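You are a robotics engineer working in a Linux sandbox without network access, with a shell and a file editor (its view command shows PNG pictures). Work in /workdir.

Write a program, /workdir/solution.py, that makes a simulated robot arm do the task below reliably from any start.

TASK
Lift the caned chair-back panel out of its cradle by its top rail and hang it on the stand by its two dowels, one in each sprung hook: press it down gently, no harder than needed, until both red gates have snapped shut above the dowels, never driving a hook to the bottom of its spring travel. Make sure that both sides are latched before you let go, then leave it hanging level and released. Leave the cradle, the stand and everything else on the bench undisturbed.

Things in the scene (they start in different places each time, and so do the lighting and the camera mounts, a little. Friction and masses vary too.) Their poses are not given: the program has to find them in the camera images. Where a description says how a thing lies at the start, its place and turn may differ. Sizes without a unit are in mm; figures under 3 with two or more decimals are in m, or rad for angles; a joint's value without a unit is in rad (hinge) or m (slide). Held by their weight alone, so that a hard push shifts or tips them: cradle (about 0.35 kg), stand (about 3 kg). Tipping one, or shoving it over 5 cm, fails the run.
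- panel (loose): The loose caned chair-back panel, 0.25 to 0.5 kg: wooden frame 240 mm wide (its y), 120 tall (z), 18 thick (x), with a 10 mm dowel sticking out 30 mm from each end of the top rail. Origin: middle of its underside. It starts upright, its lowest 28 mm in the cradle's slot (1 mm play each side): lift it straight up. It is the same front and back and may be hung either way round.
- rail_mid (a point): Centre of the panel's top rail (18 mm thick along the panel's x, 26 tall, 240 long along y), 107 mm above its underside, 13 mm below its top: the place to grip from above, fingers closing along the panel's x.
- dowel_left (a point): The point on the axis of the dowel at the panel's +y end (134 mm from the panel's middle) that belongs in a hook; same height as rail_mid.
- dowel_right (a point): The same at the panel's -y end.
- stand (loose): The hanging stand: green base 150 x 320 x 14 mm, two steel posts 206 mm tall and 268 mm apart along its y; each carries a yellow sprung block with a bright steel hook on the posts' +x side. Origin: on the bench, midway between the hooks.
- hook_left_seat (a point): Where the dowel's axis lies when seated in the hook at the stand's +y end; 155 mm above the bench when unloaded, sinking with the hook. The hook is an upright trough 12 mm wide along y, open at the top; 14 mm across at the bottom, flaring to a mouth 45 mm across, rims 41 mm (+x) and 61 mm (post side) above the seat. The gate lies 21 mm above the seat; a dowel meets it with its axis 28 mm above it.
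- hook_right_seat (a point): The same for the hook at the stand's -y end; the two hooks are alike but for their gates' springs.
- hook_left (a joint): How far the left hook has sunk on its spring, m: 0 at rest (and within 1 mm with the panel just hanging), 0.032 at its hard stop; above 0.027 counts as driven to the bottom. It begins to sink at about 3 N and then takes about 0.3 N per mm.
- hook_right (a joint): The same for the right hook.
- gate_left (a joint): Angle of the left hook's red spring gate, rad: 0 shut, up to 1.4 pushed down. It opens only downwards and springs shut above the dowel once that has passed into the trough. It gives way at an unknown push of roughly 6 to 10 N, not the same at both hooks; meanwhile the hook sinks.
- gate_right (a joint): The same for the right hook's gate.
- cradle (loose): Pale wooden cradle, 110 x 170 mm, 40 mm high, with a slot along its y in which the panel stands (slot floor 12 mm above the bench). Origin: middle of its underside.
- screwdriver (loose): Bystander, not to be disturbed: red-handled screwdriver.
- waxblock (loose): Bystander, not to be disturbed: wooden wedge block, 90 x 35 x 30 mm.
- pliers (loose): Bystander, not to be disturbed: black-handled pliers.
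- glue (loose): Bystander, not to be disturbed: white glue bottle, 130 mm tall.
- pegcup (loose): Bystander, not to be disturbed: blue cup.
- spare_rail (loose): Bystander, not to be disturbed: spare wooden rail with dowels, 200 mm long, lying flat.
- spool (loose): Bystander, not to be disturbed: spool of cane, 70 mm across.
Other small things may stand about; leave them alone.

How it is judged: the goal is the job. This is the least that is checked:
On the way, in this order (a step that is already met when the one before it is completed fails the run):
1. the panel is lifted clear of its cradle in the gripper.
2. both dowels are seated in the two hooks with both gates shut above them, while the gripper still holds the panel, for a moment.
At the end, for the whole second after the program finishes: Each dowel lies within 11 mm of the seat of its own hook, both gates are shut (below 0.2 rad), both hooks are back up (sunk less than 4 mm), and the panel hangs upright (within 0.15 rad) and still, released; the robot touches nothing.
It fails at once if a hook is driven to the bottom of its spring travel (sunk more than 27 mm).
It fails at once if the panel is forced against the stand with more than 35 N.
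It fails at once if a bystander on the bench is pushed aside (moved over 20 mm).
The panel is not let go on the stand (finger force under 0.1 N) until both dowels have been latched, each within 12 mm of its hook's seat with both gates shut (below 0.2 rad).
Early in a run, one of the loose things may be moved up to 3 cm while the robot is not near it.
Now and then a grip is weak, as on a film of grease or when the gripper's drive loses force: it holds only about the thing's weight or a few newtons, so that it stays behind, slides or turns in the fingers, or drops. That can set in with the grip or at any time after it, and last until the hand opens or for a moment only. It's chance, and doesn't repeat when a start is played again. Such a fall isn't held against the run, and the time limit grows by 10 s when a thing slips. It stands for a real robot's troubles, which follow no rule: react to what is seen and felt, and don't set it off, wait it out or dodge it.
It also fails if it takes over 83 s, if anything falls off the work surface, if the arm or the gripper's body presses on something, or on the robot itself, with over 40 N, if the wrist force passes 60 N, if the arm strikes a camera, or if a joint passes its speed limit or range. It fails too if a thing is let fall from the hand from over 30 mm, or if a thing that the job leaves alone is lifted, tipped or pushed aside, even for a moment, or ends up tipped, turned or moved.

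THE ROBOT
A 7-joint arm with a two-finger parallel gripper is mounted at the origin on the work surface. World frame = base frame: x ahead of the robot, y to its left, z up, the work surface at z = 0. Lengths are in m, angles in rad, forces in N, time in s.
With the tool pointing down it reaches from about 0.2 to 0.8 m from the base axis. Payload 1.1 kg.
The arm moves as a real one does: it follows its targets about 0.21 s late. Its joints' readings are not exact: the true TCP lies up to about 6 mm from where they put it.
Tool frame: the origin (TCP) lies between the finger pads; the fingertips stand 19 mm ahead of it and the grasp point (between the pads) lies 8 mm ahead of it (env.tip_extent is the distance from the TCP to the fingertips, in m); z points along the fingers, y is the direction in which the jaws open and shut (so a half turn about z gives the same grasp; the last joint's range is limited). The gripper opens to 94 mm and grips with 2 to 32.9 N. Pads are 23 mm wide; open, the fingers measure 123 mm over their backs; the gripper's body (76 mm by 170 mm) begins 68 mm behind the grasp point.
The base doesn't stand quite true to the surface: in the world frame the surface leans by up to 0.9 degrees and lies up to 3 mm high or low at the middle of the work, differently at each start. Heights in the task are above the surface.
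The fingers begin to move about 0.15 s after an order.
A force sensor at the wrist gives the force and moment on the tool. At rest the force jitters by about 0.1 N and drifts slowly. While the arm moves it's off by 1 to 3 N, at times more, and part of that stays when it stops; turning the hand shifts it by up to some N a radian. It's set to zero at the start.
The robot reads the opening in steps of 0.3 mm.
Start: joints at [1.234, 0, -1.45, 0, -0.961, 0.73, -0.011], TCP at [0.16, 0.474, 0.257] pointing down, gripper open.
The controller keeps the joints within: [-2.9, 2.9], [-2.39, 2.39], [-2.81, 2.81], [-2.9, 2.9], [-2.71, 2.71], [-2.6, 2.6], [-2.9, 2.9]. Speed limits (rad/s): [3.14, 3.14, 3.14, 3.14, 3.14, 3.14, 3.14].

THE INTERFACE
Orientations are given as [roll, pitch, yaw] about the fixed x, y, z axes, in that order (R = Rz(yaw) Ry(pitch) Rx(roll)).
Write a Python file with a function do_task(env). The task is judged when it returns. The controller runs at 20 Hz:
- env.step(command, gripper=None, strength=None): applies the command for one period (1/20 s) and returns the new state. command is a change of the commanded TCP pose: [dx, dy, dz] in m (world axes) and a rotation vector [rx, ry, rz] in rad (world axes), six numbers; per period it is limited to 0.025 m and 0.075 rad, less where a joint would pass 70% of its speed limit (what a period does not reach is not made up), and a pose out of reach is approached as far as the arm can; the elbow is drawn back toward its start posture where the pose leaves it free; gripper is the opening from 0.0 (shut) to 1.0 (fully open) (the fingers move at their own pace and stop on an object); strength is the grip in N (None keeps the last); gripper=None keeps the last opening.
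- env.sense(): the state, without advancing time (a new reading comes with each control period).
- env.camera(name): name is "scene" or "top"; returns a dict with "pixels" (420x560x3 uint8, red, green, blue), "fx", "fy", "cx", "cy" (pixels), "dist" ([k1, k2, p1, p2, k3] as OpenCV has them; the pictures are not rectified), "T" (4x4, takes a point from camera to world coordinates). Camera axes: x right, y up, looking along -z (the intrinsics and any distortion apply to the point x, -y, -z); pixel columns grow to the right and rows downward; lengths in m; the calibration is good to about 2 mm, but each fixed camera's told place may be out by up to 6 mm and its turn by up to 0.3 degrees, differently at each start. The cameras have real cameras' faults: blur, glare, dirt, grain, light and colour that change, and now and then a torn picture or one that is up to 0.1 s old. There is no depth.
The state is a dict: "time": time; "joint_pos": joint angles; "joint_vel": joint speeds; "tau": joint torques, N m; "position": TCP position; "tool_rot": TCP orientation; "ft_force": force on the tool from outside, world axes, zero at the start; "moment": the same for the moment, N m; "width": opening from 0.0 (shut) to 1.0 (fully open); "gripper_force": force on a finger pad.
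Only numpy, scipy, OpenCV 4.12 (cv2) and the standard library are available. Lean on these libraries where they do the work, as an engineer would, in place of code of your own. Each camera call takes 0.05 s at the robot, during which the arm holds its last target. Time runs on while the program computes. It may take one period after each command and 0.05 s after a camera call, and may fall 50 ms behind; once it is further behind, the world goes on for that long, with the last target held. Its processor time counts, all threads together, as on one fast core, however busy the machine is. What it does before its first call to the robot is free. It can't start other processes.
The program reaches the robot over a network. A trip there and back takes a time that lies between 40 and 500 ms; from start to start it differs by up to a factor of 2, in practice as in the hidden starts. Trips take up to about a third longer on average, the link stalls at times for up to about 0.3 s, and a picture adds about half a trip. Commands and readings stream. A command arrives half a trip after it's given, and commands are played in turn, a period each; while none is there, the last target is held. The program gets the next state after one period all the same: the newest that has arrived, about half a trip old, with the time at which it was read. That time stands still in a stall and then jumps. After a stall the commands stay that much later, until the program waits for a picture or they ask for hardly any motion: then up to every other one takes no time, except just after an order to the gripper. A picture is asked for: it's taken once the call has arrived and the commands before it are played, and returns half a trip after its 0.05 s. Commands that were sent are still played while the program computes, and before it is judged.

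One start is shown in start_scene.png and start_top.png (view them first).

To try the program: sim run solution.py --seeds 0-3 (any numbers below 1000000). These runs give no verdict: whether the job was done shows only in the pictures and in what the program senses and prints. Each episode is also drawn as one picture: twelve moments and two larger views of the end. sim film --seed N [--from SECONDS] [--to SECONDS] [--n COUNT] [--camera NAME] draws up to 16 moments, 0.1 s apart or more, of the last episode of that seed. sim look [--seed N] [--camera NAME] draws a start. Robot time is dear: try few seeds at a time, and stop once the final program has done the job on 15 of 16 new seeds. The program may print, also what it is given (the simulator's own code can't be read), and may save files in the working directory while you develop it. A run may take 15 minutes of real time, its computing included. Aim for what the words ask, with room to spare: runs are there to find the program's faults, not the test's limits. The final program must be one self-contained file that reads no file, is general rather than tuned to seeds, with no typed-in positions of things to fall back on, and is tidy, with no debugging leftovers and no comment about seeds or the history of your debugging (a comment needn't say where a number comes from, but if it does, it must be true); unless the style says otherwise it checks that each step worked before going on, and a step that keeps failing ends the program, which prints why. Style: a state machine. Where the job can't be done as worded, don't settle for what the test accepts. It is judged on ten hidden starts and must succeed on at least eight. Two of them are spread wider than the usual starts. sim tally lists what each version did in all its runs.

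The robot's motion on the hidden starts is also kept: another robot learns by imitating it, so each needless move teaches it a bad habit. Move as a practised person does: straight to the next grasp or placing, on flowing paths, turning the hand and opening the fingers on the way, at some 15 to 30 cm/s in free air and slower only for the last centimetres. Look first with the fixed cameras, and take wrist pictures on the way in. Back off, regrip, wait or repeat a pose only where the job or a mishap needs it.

View /workdir/start_scene.png

View /workdir/start_top.png

```bash
cd /workdir; ls -la; sim --help; sim run --help; sim look --help; sim film --help; nproc; python3 -V
```

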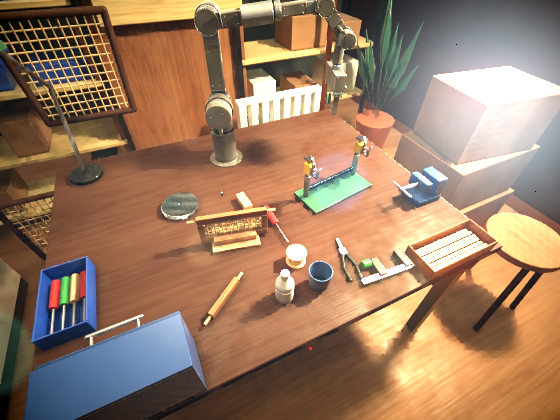

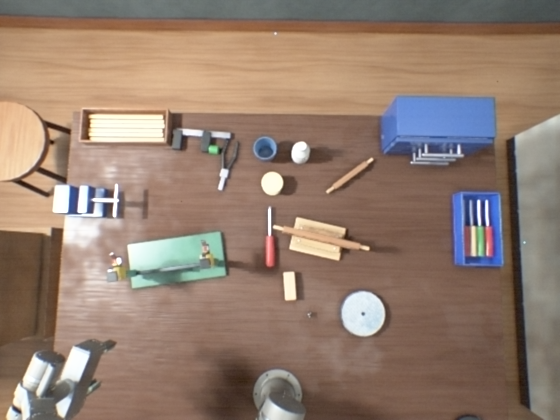

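```text
total 596
drwxr-xr-x  3 agent agent   4096 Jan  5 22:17 .
drwxr-xr-x 23 root  root    4096 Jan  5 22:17 ..
drwxr-xr-x  2 agent agent   4096 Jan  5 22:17 pics
-rw-r--r--  1 agent agent 332832 Jan  1  1970 start_scene.png
-rw-r--r--  1 agent agent 260181 Jan  1  1970 start_top.png
usage: sim [-h] {run,look,film,tally} ...

positional arguments:
  {run,look,film,tally}

options:
  -h, --help            show this help message and exit
usage: sim run [-h] [--seeds SEEDS] [--film] program

positional arguments:
  program

options:
  -h, --help     show this help message and exit
  --seeds SEEDS
  --film
usage: sim look [-h] [--seed SEED] [--camera CAMERA]

options:
  -h, --help       show this help message and exit
  --seed SEED
  --camera CAMERA
usage: sim film [-h] [--seed SEED] [--from START] [--to STOP] [--n N]
                [--camera CAMERA]

options:
  -h, --help       show this help message and exit
  --seed SEED
  --from START
  --to STOP
  --n N
  --camera CAMERA
4
Python 3.13.15
```

```bash
cd /workdir; mkdir -p data; cat > grab.py <<'E'
import numpy as np, pickle, time, os
def do_task(env):
    out={'s0':env.sense(),'im':[]}
    print(out['s0'], env.tip_extent, [a for a in dir(env) if not a.startswith('_')])
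    for i in range(3):
        for n in ('top','scene'):
            c=env.camera(n); out['im'].append((n,env.sense()['time'],c))
    print([t for _,t,_ in out['im']])
    for n,t,c in out['im'][:2]:
        print(n,{k:v for k,v in c.items() if k!='pixels'})
    pickle.dump(out,open('/workdir/data/g_%d.pkl'%time.time_ns(),'wb'))
E
time sim run grab.py --seeds 0-1; ls data pics; sim look --seed 2
```

```text
seed 0: ran (2.83 s)
  peaks (forces smoothed over 0.04 s; joint_speed as a share of its limit): {'wrist_N': 0.03, 'joint_speed': 0.0}
  printed:
    {'time': 0.0, 'joint_pos': array([ 1.23350030e+00,  9.85446445e-04, -1.45151770e+00,  9.31264843e-05,
           -9.61323672e-01,  7.29586340e-01, -1.04976677e-02]), 'joint_vel': array([-1.67615082e-03, -7.08504801e-04, -1.61295775e-03, -1.55275382e-06,
            1.42360399e-03,  3.12846406e-03,  1.31496824e-04]), 'tau': array([ -0.08872866, -20.62902972,  20.53859304,  -0.44949871,
             1.2987562 ,   0.03098835,   0.05514755]), 'position': array([0.16032601, 0.47316391, 0.25667365]), 'tool_rot': array([ 3.14148107e+00, -1.81943201e-03, -1.89758351e+00]), 'ft_force': array([0., 0., 0.]), 'moment': array([-0.00217043, -0.00140392, -0.00326468]), 'gripper_force': 0.0, 'width': 1.0004575441583317} 0.019 ['IKError', 'camera', 'sense', 'step', 'tip_extent']
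    [0.1917, 0.45, 0.6833, 0.95, 1.1917, 1.4583]
    top {'fx': 372.64500000000004, 'fy': 372.64500000000004, 'cx': 279.5, 'cy': 209.5, 'dist': array([-0.05,  0.06,  0.  ,  0.  ,  0.  ]), 'T': array([[-0.00734261,  0.99446124, -0.10484713,  0.46783897],
           [-0.99995317, -0.00796299, -0.00549961, -0.00938333],
           [-0.00630405,  0.10480184,  0.99447314,  1.26101911],
           [ 0.        ,  0.        ,  0.        ,  1.        ]])}
    scene {'fx': 290.6166666666667, 'fy': 290.6166666666667, 'cx': 279.5, 'cy': 209.5, 'dist': array([0.0016, 0.    , 0.    , 0.    , 0.    ]), 'T': array([[ 0.44101677, -0.66943866,  0.59779268,  1.16918207],
           [ 0.89743252,  0.32082898, -0.30279306, -0.28943481],
           [ 0.01091216,  0.67001541,  0.74226698,  0.85948334],
           [ 0.        ,  0.        ,  0.        ,  1.        ]])}
seed 1: ran (2.7 s)
  peaks (forces smoothed over 0.04 s; joint_speed as a share of its limit): {'wrist_N': 0.02, 'joint_speed': 0.0}
  printed:
    {'time': 0.0, 'joint_pos': array([ 1.23350945e+00,  9.78067065e-04, -1.45151778e+00,  9.70668614e-05,
           -9.61323971e-01,  7.29598484e-01, -1.05009148e-02]), 'joint_vel': array([-1.49967824e-03, -2.54085043e-05,  2.09913748e-03,  2.09559571e-03,
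            6.47480222e-04,  9.57461533e-04,  1.15694337e-03]), 'tau': array([ -0.24897629, -20.22770572,  20.5733356 ,  -0.40465481,
             1.38829417,   0.03437336,   0.05428878]), 'position': array([0.16031911, 0.47316251, 0.25667726]), 'tool_rot': array([ 3.14147710e+00, -1.82453366e-03, -1.89757064e+00]), 'ft_force': array([0., 0., 0.]), 'moment': array([ 0.00322161, -0.0073709 ,  0.00218076]), 'gripper_force': 0.0, 'width': 1.0004575441583317} 0.019 ['IKError', 'camera', 'sense', 'step', 'tip_extent']
    [0.1583, 0.4167, 0.6333, 0.8833, 1.1083, 1.3417]
    top {'fx': 372.64500000000004, 'fy': 372.64500000000004, 'cx': 279.5, 'cy': 209.5, 'dist': array([-0.05,  0.06,  0.  ,  0.  ,  0.  ]), 'T': array([[-2.01010318e-02,  9.94568128e-01, -1.02128288e-01,
             4.65913232e-01],
           [-9.99796082e-01, -2.01934987e-02,  1.28491440e-04,
             1.27705846e-02],
           [-1.93453395e-03,  1.02110045e-01,  9.94771228e-01,
             1.28086915e+00],
           [ 0.00000000e+00,  0.00000000e+00,  0.00000000e+00,
             1.00000000e+00]])}
    scene {'fx': 290.6166666666667, 'fy': 290.6166666666667, 'cx': 279.5, 'cy': 209.5, 'dist': array([0.0016, 0.    , 0.    , 0.    , 0.    ]), 'T': array([[ 4.72472547e-01, -6.29995396e-01,  6.16340403e-01,
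             1.18189283e+00],
           [ 8.81344994e-01,  3.37067622e-01, -3.31083705e-01,
            -3.02991340e-01],
           [ 8.32815947e-04,  6.99636490e-01,  7.14498487e-01,
             8.13758289e-01],
           [ 0.00000000e+00,  0.00000000e+00,  0.00000000e+00,
             1.00000000e+00]])}
2 run
data:
g_1799187499696729251.pkl
g_1799187500527012575.pkl

pics:
picture: /workdir/pics/look_1.png

real	0m8.626s
user	0m0.040s
sys	0m0.004s
```

```bash
cd /workdir; sed -i '/print/d; /for n,t,c in/d' grab.py; sed -i 's/range(3)/range(2)/' grab.py; sim run grab.py --seeds 2-23 | tail -3; i=0; for f in $(ls data/g_*); do mv $f data/s$i.pkl; i=$((i+1)); done; cat > mont.py <<'E'
import pickle,cv2,numpy as np,sys
for k,n in enumerate(('top','scene')):
  for part in (0,1):
    ims=[pickle.load(open(f'data/s{i}.pkl','rb'))['im'][k][2]['pixels'][...,::-1].copy() for i in range(part*12,part*12+12)]
    for i,m in enumerate(ims): cv2.putText(m,str(i+12*part),(5,25),0,0.8,(0,255,255),2)
    cv2.imwrite(f'pics/m_{n}{part}.png',np.vstack([np.hstack(ims[r*3:r*3+3]) for r in range(4)]))
E
python3 mont.py; python3 -c "
import cv2;print(cv2.imread('pics/look_1.png').shape)"
```

View /workdir/pics/m_top0.png

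View /workdir/pics/m_scene0.png

```text
seed 23: ran (2.19 s)
  peaks (forces smoothed over 0.04 s; joint_speed as a share of its limit): {'wrist_N': 0.01, 'joint_speed': 0.0}
22 run
(420, 560, 3)
```

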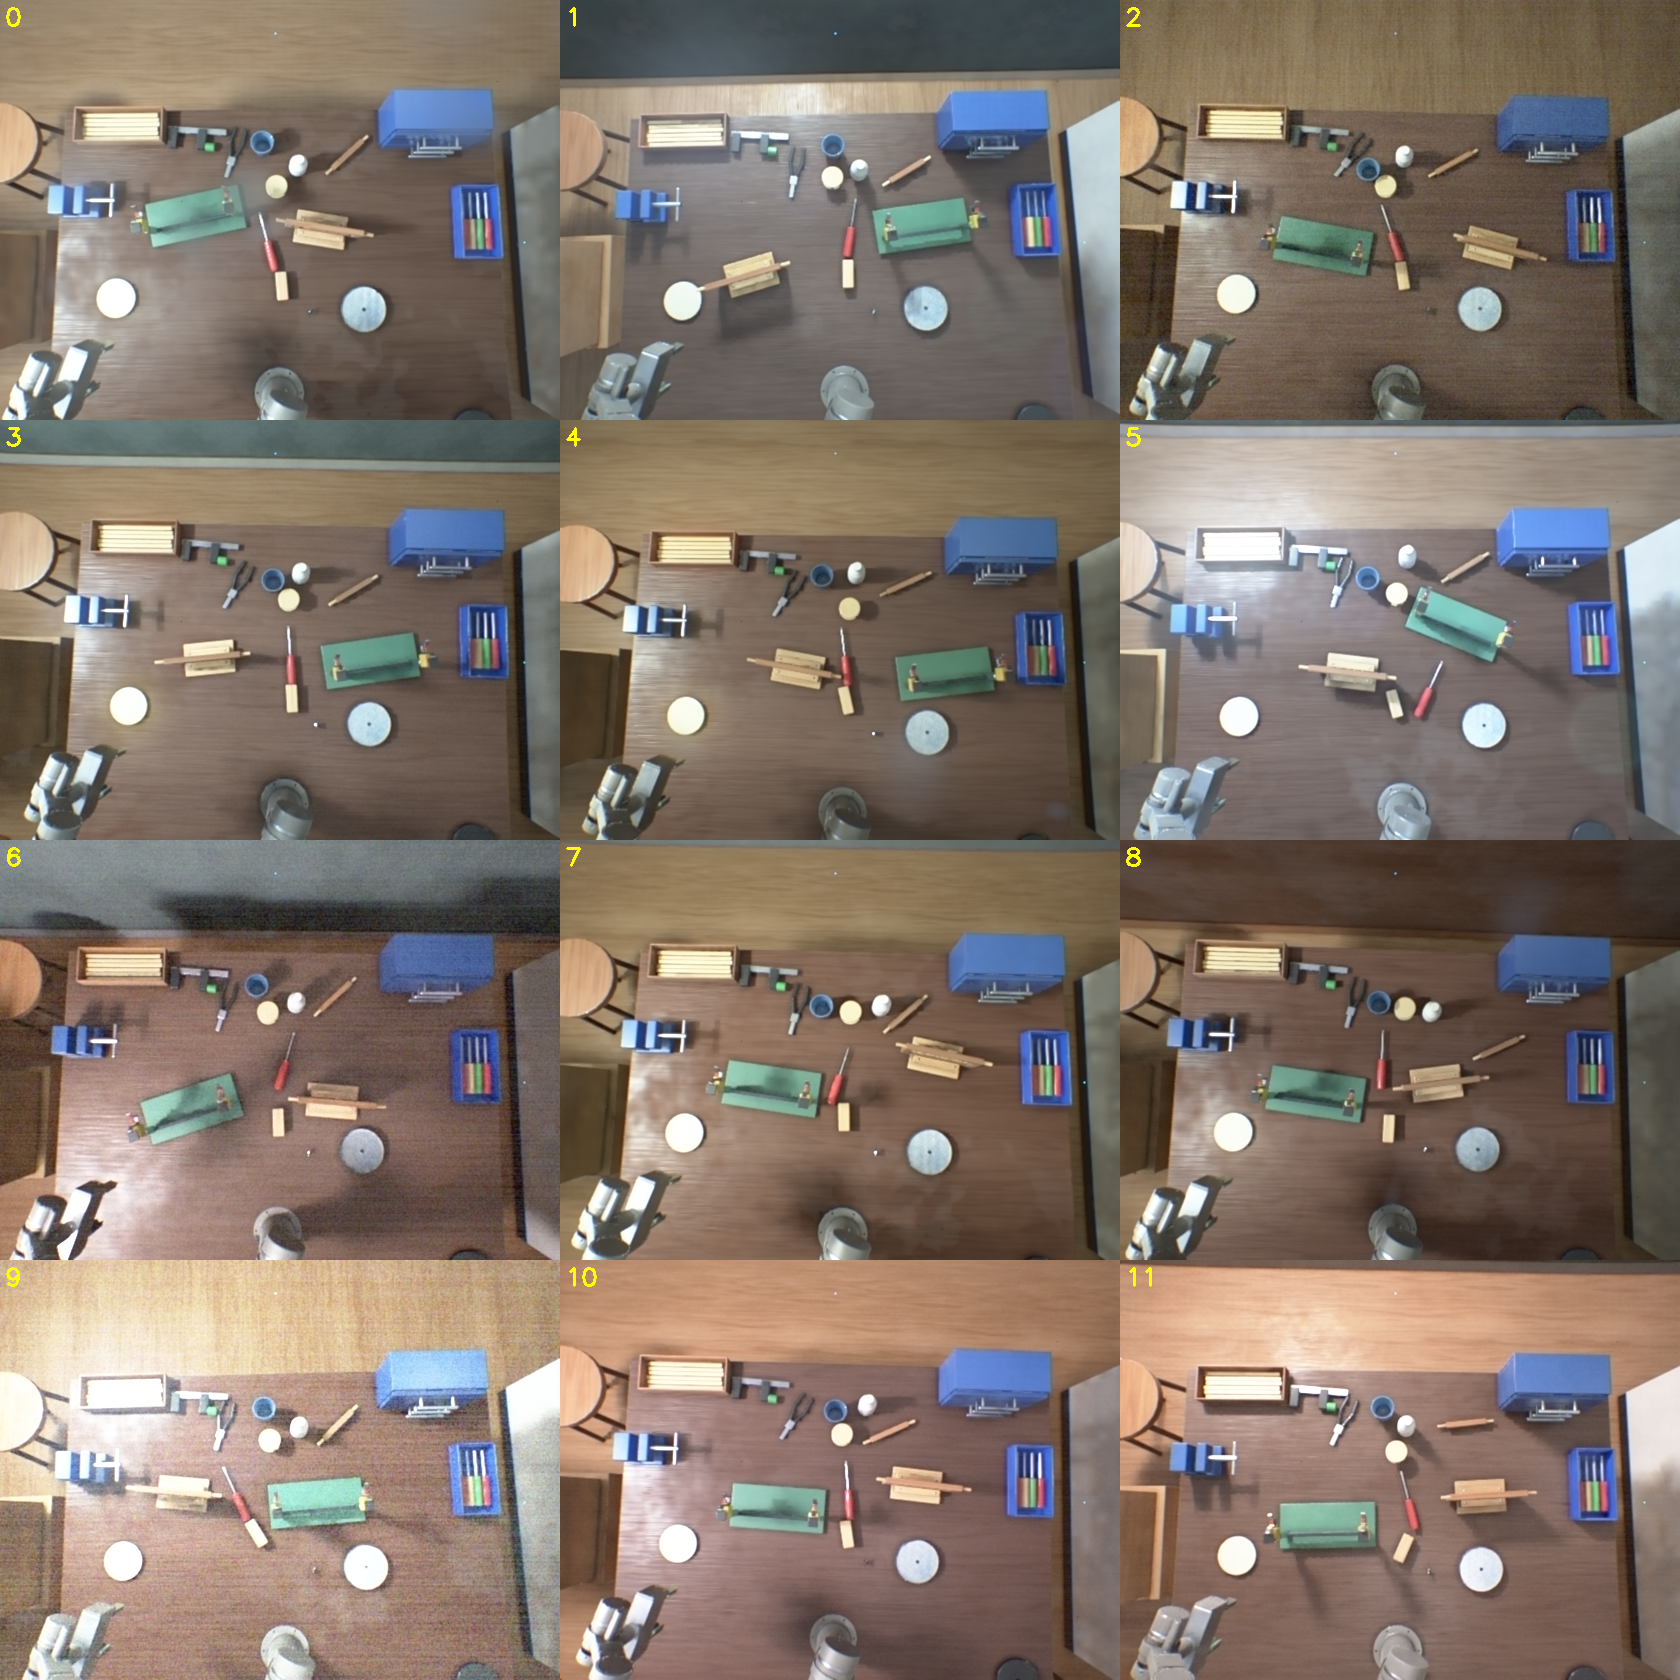

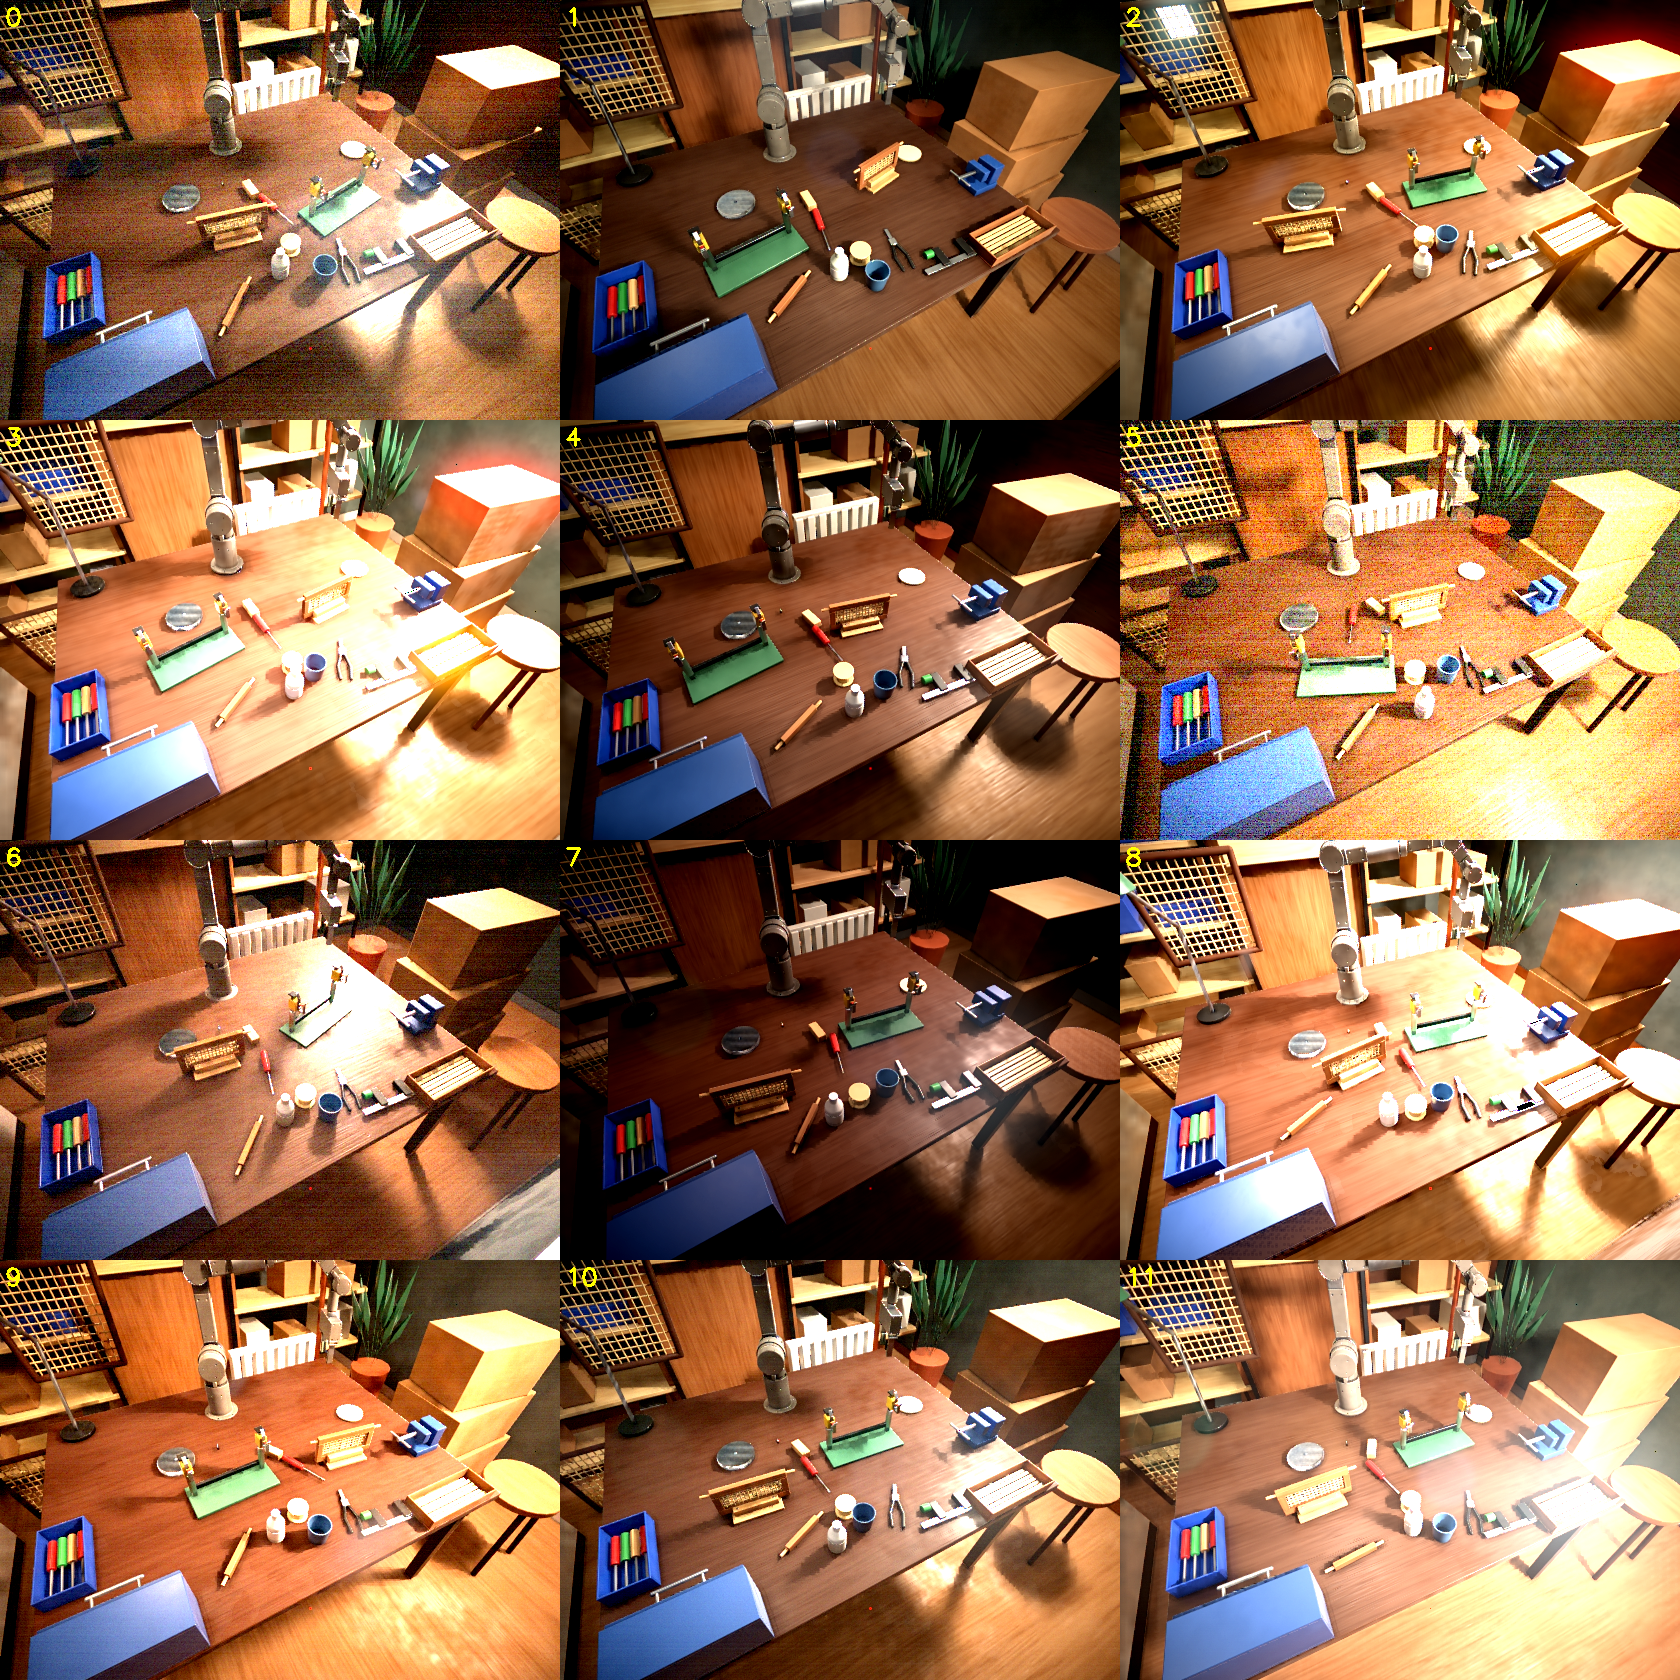

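```bash
cd /workdir; cat > zoom.py <<'E'
import pickle,cv2,numpy as np,sys
def crop(i,k,u,v,w=70,h=50,s=6):
    d=pickle.load(open(f'data/s{i}.pkl','rb'))['im']
    m=((d[k][2]['pixels'].astype(float)+d[k+2][2]['pixels'])/2).astype(np.uint8)[...,::-1]
    return cv2.resize(m[v-h:v+h,u-w:u+w],None,fx=s,fy=s,interpolation=cv2.INTER_CUBIC)
cv2.imwrite('pics/z.png',np.vstack([np.hstack([crop(1,0,368,226),crop(1,1,190,240)]),np.hstack([crop(4,0,390,252),crop(4,1,165,232)]),np.hstack([crop(10,0,362,226),crop(10,1,192,232)])]))
E
python3 zoom.py
```

View /workdir/pics/z.png

View /workdir/pics/m_top1.png

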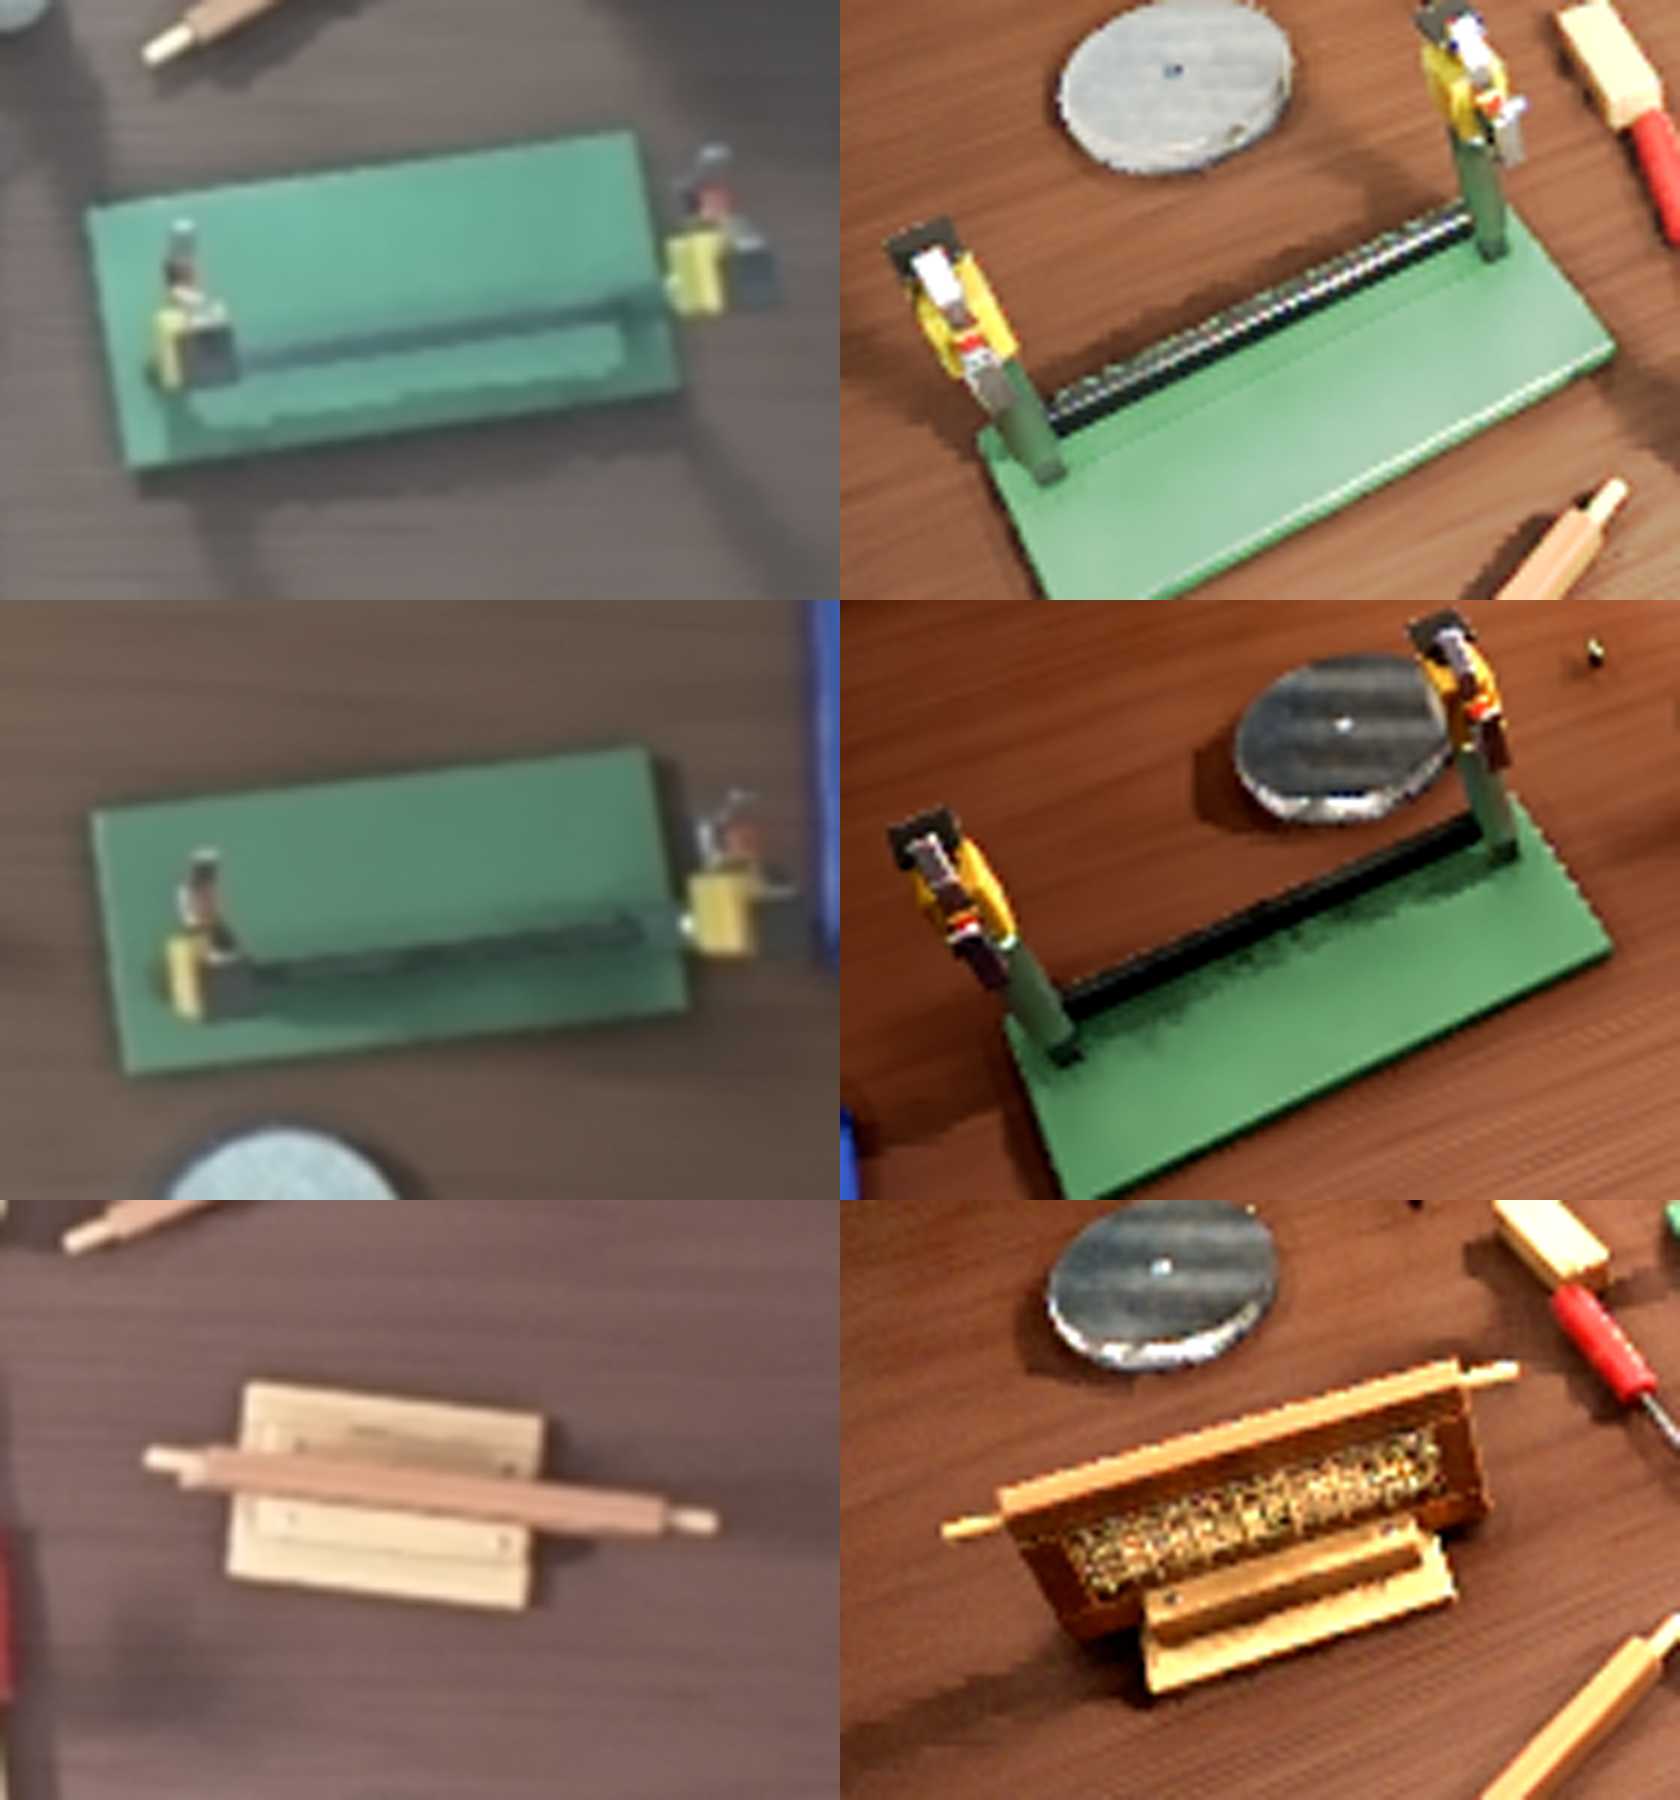

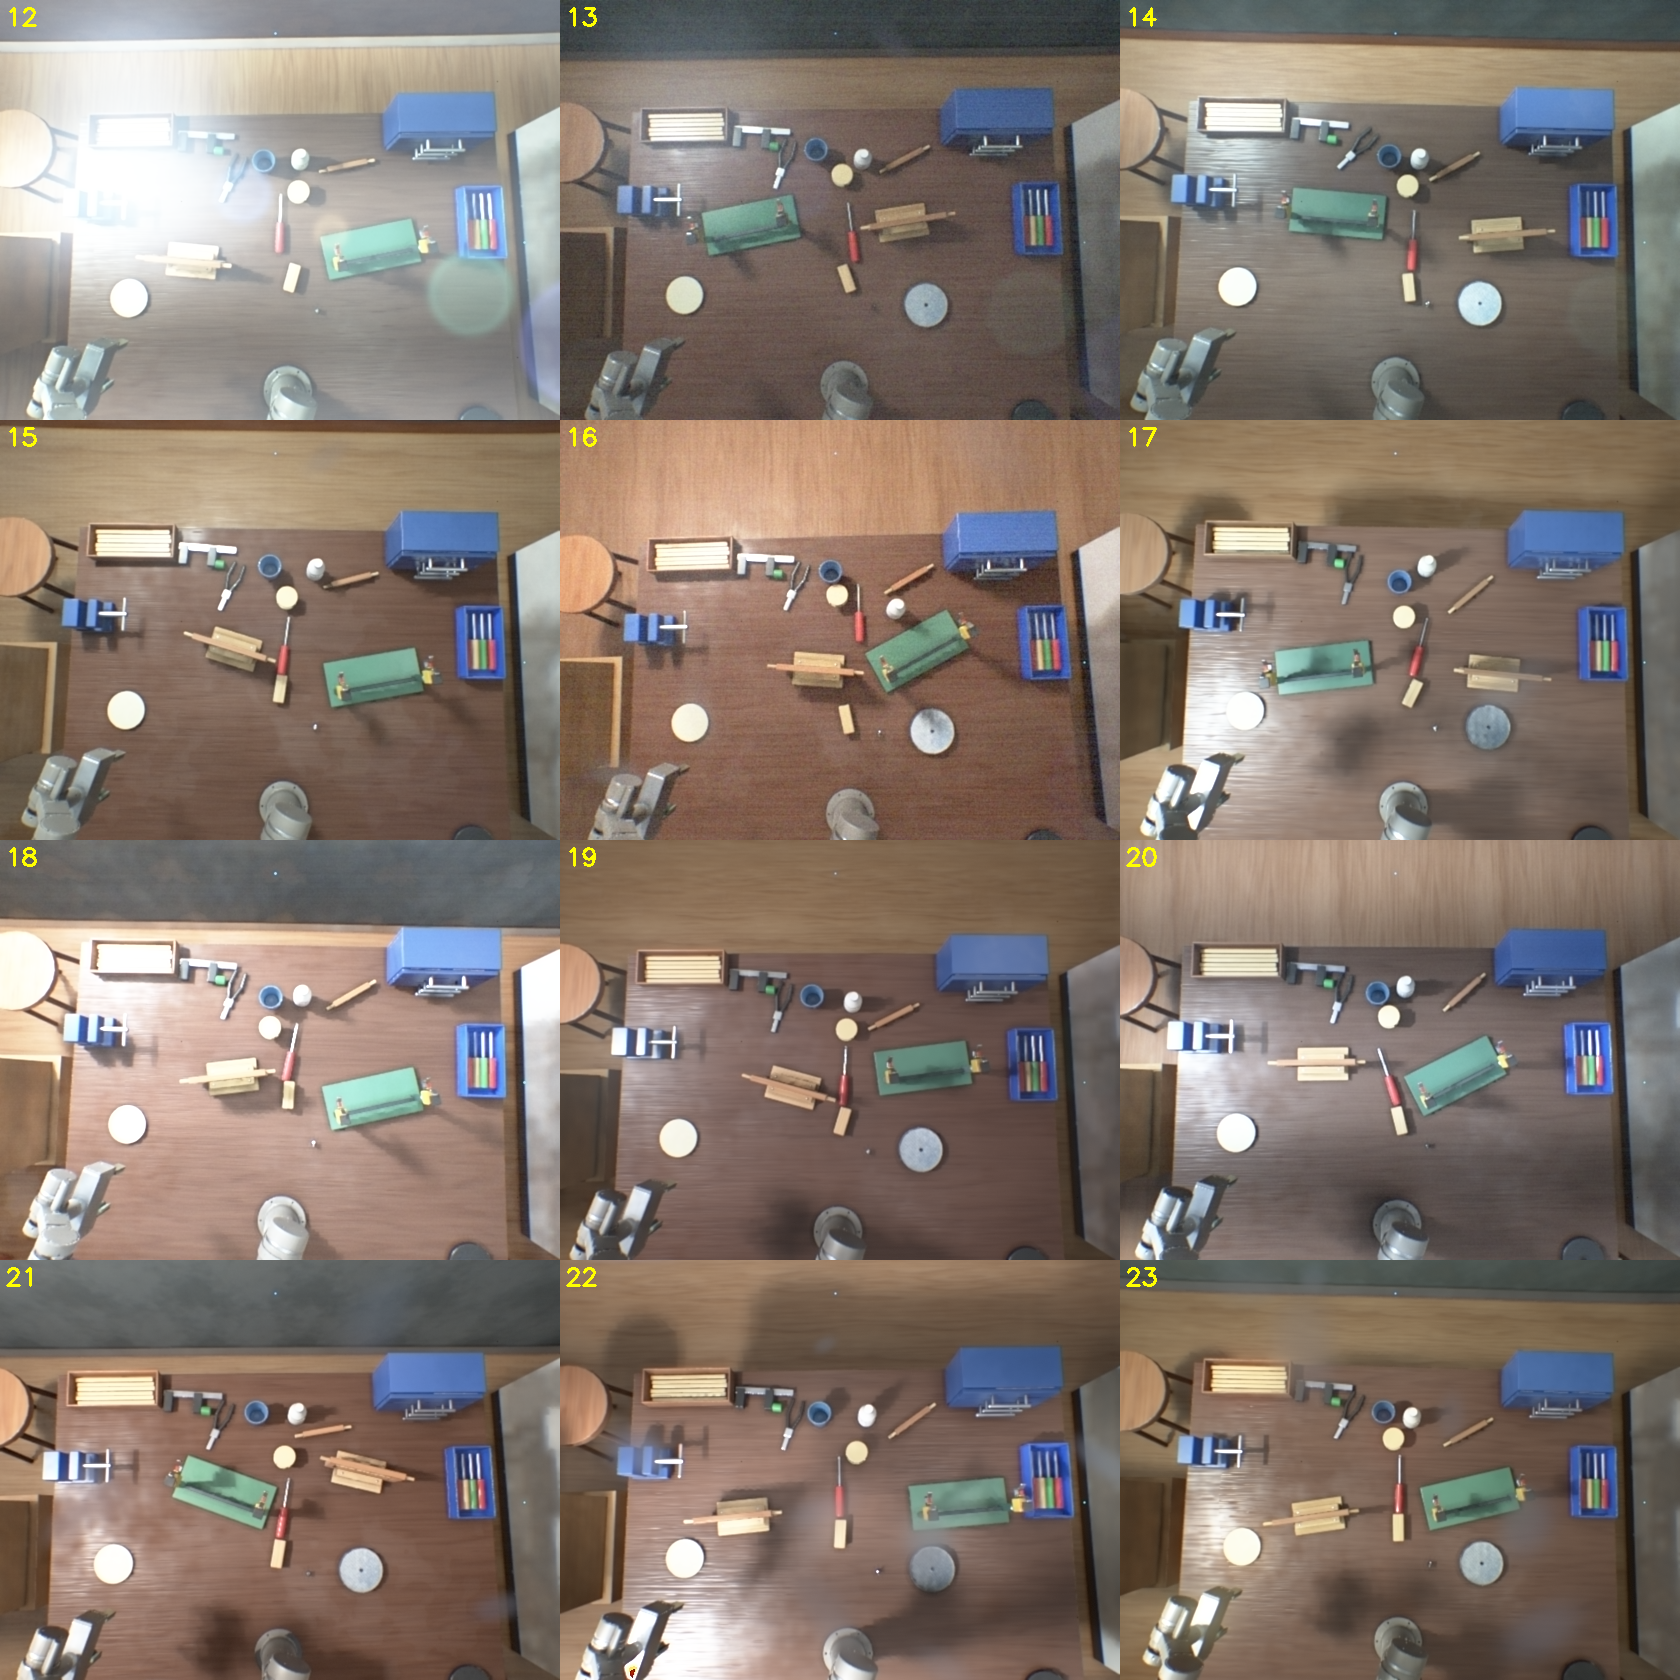

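```bash
cd /workdir; cat > v0.py <<'E'
import pickle,cv2,numpy as np,time
from scipy.spatial.transform import Rotation as Rot
from scipy.optimize import minimize
from scipy.ndimage import map_coordinates
def proj(c,P):
    T=c['T'];q=(P-T[:3,3])@T[:3,:3]
    x=q[...,0]/-q[...,2];y=q[...,1]/q[...,2];r=x*x+y*y;k=c['dist'];f=1+r*(k[0]+r*k[1])
    return np.stack([c['fx']*x*f+c['cx'],c['fy']*y*f+c['cy']],-1)
def samp(im,uv): 
    uv=uv.astype(np.float32);return cv2.remap(im,uv[...,0],uv[...,1],cv2.INTER_CUBIC,borderMode=cv2.BORDER_REPLICATE)
def W(p,P): return P@Rot.from_euler('z',p[2]).as_matrix().T+[p[0],p[1],0]
def green(im):
    f=im.astype(np.float32);return (f[...,1]-f[...,0])/(f.mean(-1)+40)
def pale(im):
    f=im.astype(np.float32);return np.log(f[...,0]+f[...,1]+40)
def rect(c,F,hx,hy,z):
    g=.004;xs=np.arange(.1,.8,g);ys=np.arange(-.62,.62,g)
    P=np.stack(np.broadcast_arrays(xs[:,None],ys[None],z),-1)
    O=cv2.GaussianBlur(samp(F,proj(c,P)),(0,0),1)
    gx=cv2.Sobel(O,cv2.CV_32F,0,1)/8;gy=cv2.Sobel(O,cv2.CV_32F,1,0)/8
    m=np.hypot(gx,gy)+.02;gx/=m;gy/=m
    best=[]
    for a in np.radians(np.arange(-90,90,4)):
        S=[]
        for n,h,l in ((a,hx,hy),(a+np.pi/2,hy,hx)):
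            nn=np.array([np.cos(n),np.sin(n)]);t=np.array([-nn[1],nn[0]])
            G=np.pad(gx*np.float32(nn[0])+gy*np.float32(nn[1]),50)
            for s in(1,-1):
                A=0
                for u in np.linspace(-.85,.85,8):
                    i,j=np.rint((s*h*nn+u*l*t)/g).astype(int)+50
                    A=A-s*G[i:i+len(xs),j:j+len(ys)]
                S.append(A/8)
        S=sum(S)/4;i,j=np.unravel_index(S.argmax(),S.shape);best.append((S[i,j],xs[i],ys[j],a))
    best.sort(reverse=True);b=best[0]
    second=max([q[0] for q in best if np.hypot(q[1]-b[1],q[2]-b[2])>.08]+[0])
    return np.array(b[1:]),b[0],second
def fine(c,F,p,hx,hy,z):
    u=np.linspace(-.9,.9,30);o=np.ones(30)
    P=np.vstack([np.c_[s*hx*o,u*hy,z*o] for s in(1,-1)]+[np.c_[u*hx,s*hy*o,z*o] for s in(1,-1)])
    N=np.repeat([[1,0,0],[-1,0,0],[0,1,0],[0,-1,0]],30,0)*.004
    F=cv2.GaussianBlur(F,(0,0),.8)
    f=lambda q:(map_coordinates(F,proj(c,W(q,P+N)).T[::-1],order=1)-map_coordinates(F,proj(c,W(q,P-N)).T[::-1],order=1)).mean()
    return minimize(f,p,method='Nelder-Mead',options=dict(initial_simplex=np.vstack([p,p+np.diag([.005,.005,.03])]),xatol=1e-5,fatol=1e-7)).x
if __name__=='__main__':
  R=[]
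  for i in range(24):
    d=pickle.load(open(f'data/s{i}.pkl','rb'))['im'];c=d[0][2];s=d[1][2];t=time.time()
    a=rect(c,green(c['pixels']),.075,.16,.014);b=rect(c,pale(c['pixels']),.055,.085,.012);t=time.time()-t
    pa=fine(c,green(c['pixels']),a[0],.075,.16,.014);pb=fine(c,pale(c['pixels']),b[0],.055,.085,.012)
    ps=fine(s,green(s['pixels']),pa,.075,.16,.012)
    print(i,pa.round(3),np.round(a[1:],2),pb.round(3),np.round(b[1:],2),((ps-pa)*1000).round(1),round(t,2));R.append((pa,pb,ps))
  pickle.dump(R,open('data/coarse.pk','wb'))
E
python3 v0.py
cat > avg.py <<'E'
from v0 import *
R=pickle.load(open('data/coarse.pk','rb'));D=[pickle.load(open(f'data/s{i}.pkl','rb'))['im'] for i in range(24)]
g=.00025
def grid(im,a0,b0):
    im=np.clip(im,0,255).astype(np.uint8)[...,::-1].copy()
    for k in range(0,im.shape[0],80): cv2.line(im,(0,k),(12,k),(255,255,255));cv2.putText(im,'%d'%round((a0-k*g)*1000),(14,k+4),0,.4,(255,255,255))
    for k in range(0,im.shape[1],80): cv2.line(im,(k,0),(k,12),(255,255,255));cv2.putText(im,'%d'%round((b0+k*g)*1000),(k-10,24),0,.4,(255,255,255))
    return im
rows=[]
for z,k in ((.176,0),(.222,0),(.132,1)):
    P=np.stack(np.broadcast_arrays(np.arange(.06,-.08,-g)[:,None],np.arange(-.18,.18,g)[None],z),-1)
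    rows.append(grid(np.mean([samp(D[i][0][2]['pixels'],proj(D[i][0][2],W(R[i][k],P))) for i in range(24)],0),.06,-.18))
cv2.imwrite('pics/z.png',np.vstack(rows))
E
python3 avg.py
```

View /workdir/pics/z.png

```text
0 [0.582 0.279 0.19 ] [0.64 0.29] [ 0.533 -0.137 -0.173] [0.81 0.46] [-13.    2.1  21.7] 0.18
1 [ 0.534 -0.264  0.133] [0.71 0.32] [0.383 0.316 0.27 ] [0.83 0.59] [ 17.9 -10.9 -14.1] 0.19
2 [ 0.475  0.251 -0.169] [0.75 0.35] [ 0.478 -0.314 -0.244] [0.82 0.44] [-4.8  6.2  6. ] 0.18
3 [ 0.477 -0.287  0.164] [0.75 0.36] [0.474 0.263 0.122] [0.81 0.46] [11.8  5.5 -1.3] 0.22
4 [ 0.457 -0.342  0.127] [0.73 0.47] [ 0.467  0.16  -0.173] [0.82 0.48] [1.1 0.6 5.1] 0.18
5 [ 0.604 -0.186 -0.394] [0.71 0.34] [ 0.447  0.164 -0.133] [0.79 0.54] [  7.6 -12.   -8.9] 0.18
6 [0.399 0.288 0.325] [0.72 0.31] [ 0.429 -0.183 -0.072] [0.77 0.42] [-1.6  2.3  8.5] 0.18
7 [ 0.458  0.245 -0.118] [0.76 0.32] [ 0.577 -0.299 -0.193] [0.81 0.46] [-0.6  9.9  2.1] 0.18
8 [ 0.439  0.263 -0.124] [0.76 0.35] [ 0.484 -0.138  0.151] [0.84 0.47] [15.2 -2.1  0.2] 0.19
9 [ 0.489 -0.112  0.05 ] [0.72 0.34] [ 0.536  0.338 -0.111] [0.74 0.5 ] [-1.5 -3.2  8.5] 0.18
10 [ 0.435  0.199 -0.049] [0.75 0.36] [ 0.525 -0.269 -0.091] [0.84 0.46] [ 4.8  8.  -1.1] 0.18
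11 [0.409 0.24  0.029] [0.76 0.32] [ 0.508 -0.275  0.059] [0.81 0.46] [ 16.7  -7.5 -14.8] 0.18
12 [ 0.456 -0.288  0.191] [0.62 0.26] [ 0.422  0.321 -0.093] [0.59 0.41] [11.9 -2.9 -6.5] 0.18
13 [0.542 0.314 0.189] [0.67 0.3 ] [ 0.548 -0.201  0.144] [0.76 0.5 ] [ 1.4 -2.5  8.5] 0.18
14 [ 0.553  0.208 -0.071] [0.66 0.34] [ 0.495 -0.333  0.092] [0.81 0.5 ] [ 7.3  1.9 -4. ] 0.17
15 [ 0.429 -0.293  0.189] [0.76 0.32] [ 0.517  0.18  -0.285] [0.76 0.49] [12.7 -3.8 -2.6] 0.17
16 [ 0.53  -0.242  0.476] [0.76 0.4 ] [ 0.472  0.094 -0.09 ] [0.79 0.47] [10.2  9.4 -0.2] 0.17
17 [0.448 0.28  0.131] [0.71 0.3 ] [ 0.439 -0.287 -0.08 ] [0.77 0.43] [ 9.6 -7.4 17.9] 0.19
18 [ 0.417 -0.293  0.238] [0.74 0.29] [0.479 0.182 0.137] [0.71 0.49] [11.8 -0.5 -7.5] 0.18
19 [ 0.546 -0.283  0.13 ] [0.75 0.29] [ 0.478  0.159 -0.259] [0.78 0.49] [-2.5 -5.7 -2.4] 0.18
20 [ 0.49  -0.203  0.465] [0.7  0.28] [0.533 0.247 0.011] [0.78 0.54] [  8.4   1.4 -12.4] 0.17
21 [ 0.539  0.175 -0.364] [0.76 0.33] [ 0.599 -0.279 -0.252] [0.79 0.47] [-4.8 -2.6 -9.5] 0.18
22 [ 0.476 -0.374  0.07 ] [0.68 0.42] [0.44  0.344 0.085] [0.81 0.56] [1.5 4.4 8.8] 0.18
23 [ 0.484 -0.238  0.248] [0.74 0.32] [0.416 0.278 0.163] [0.76 0.45] [ 0.2  4.2 -6.4] 0.18
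```

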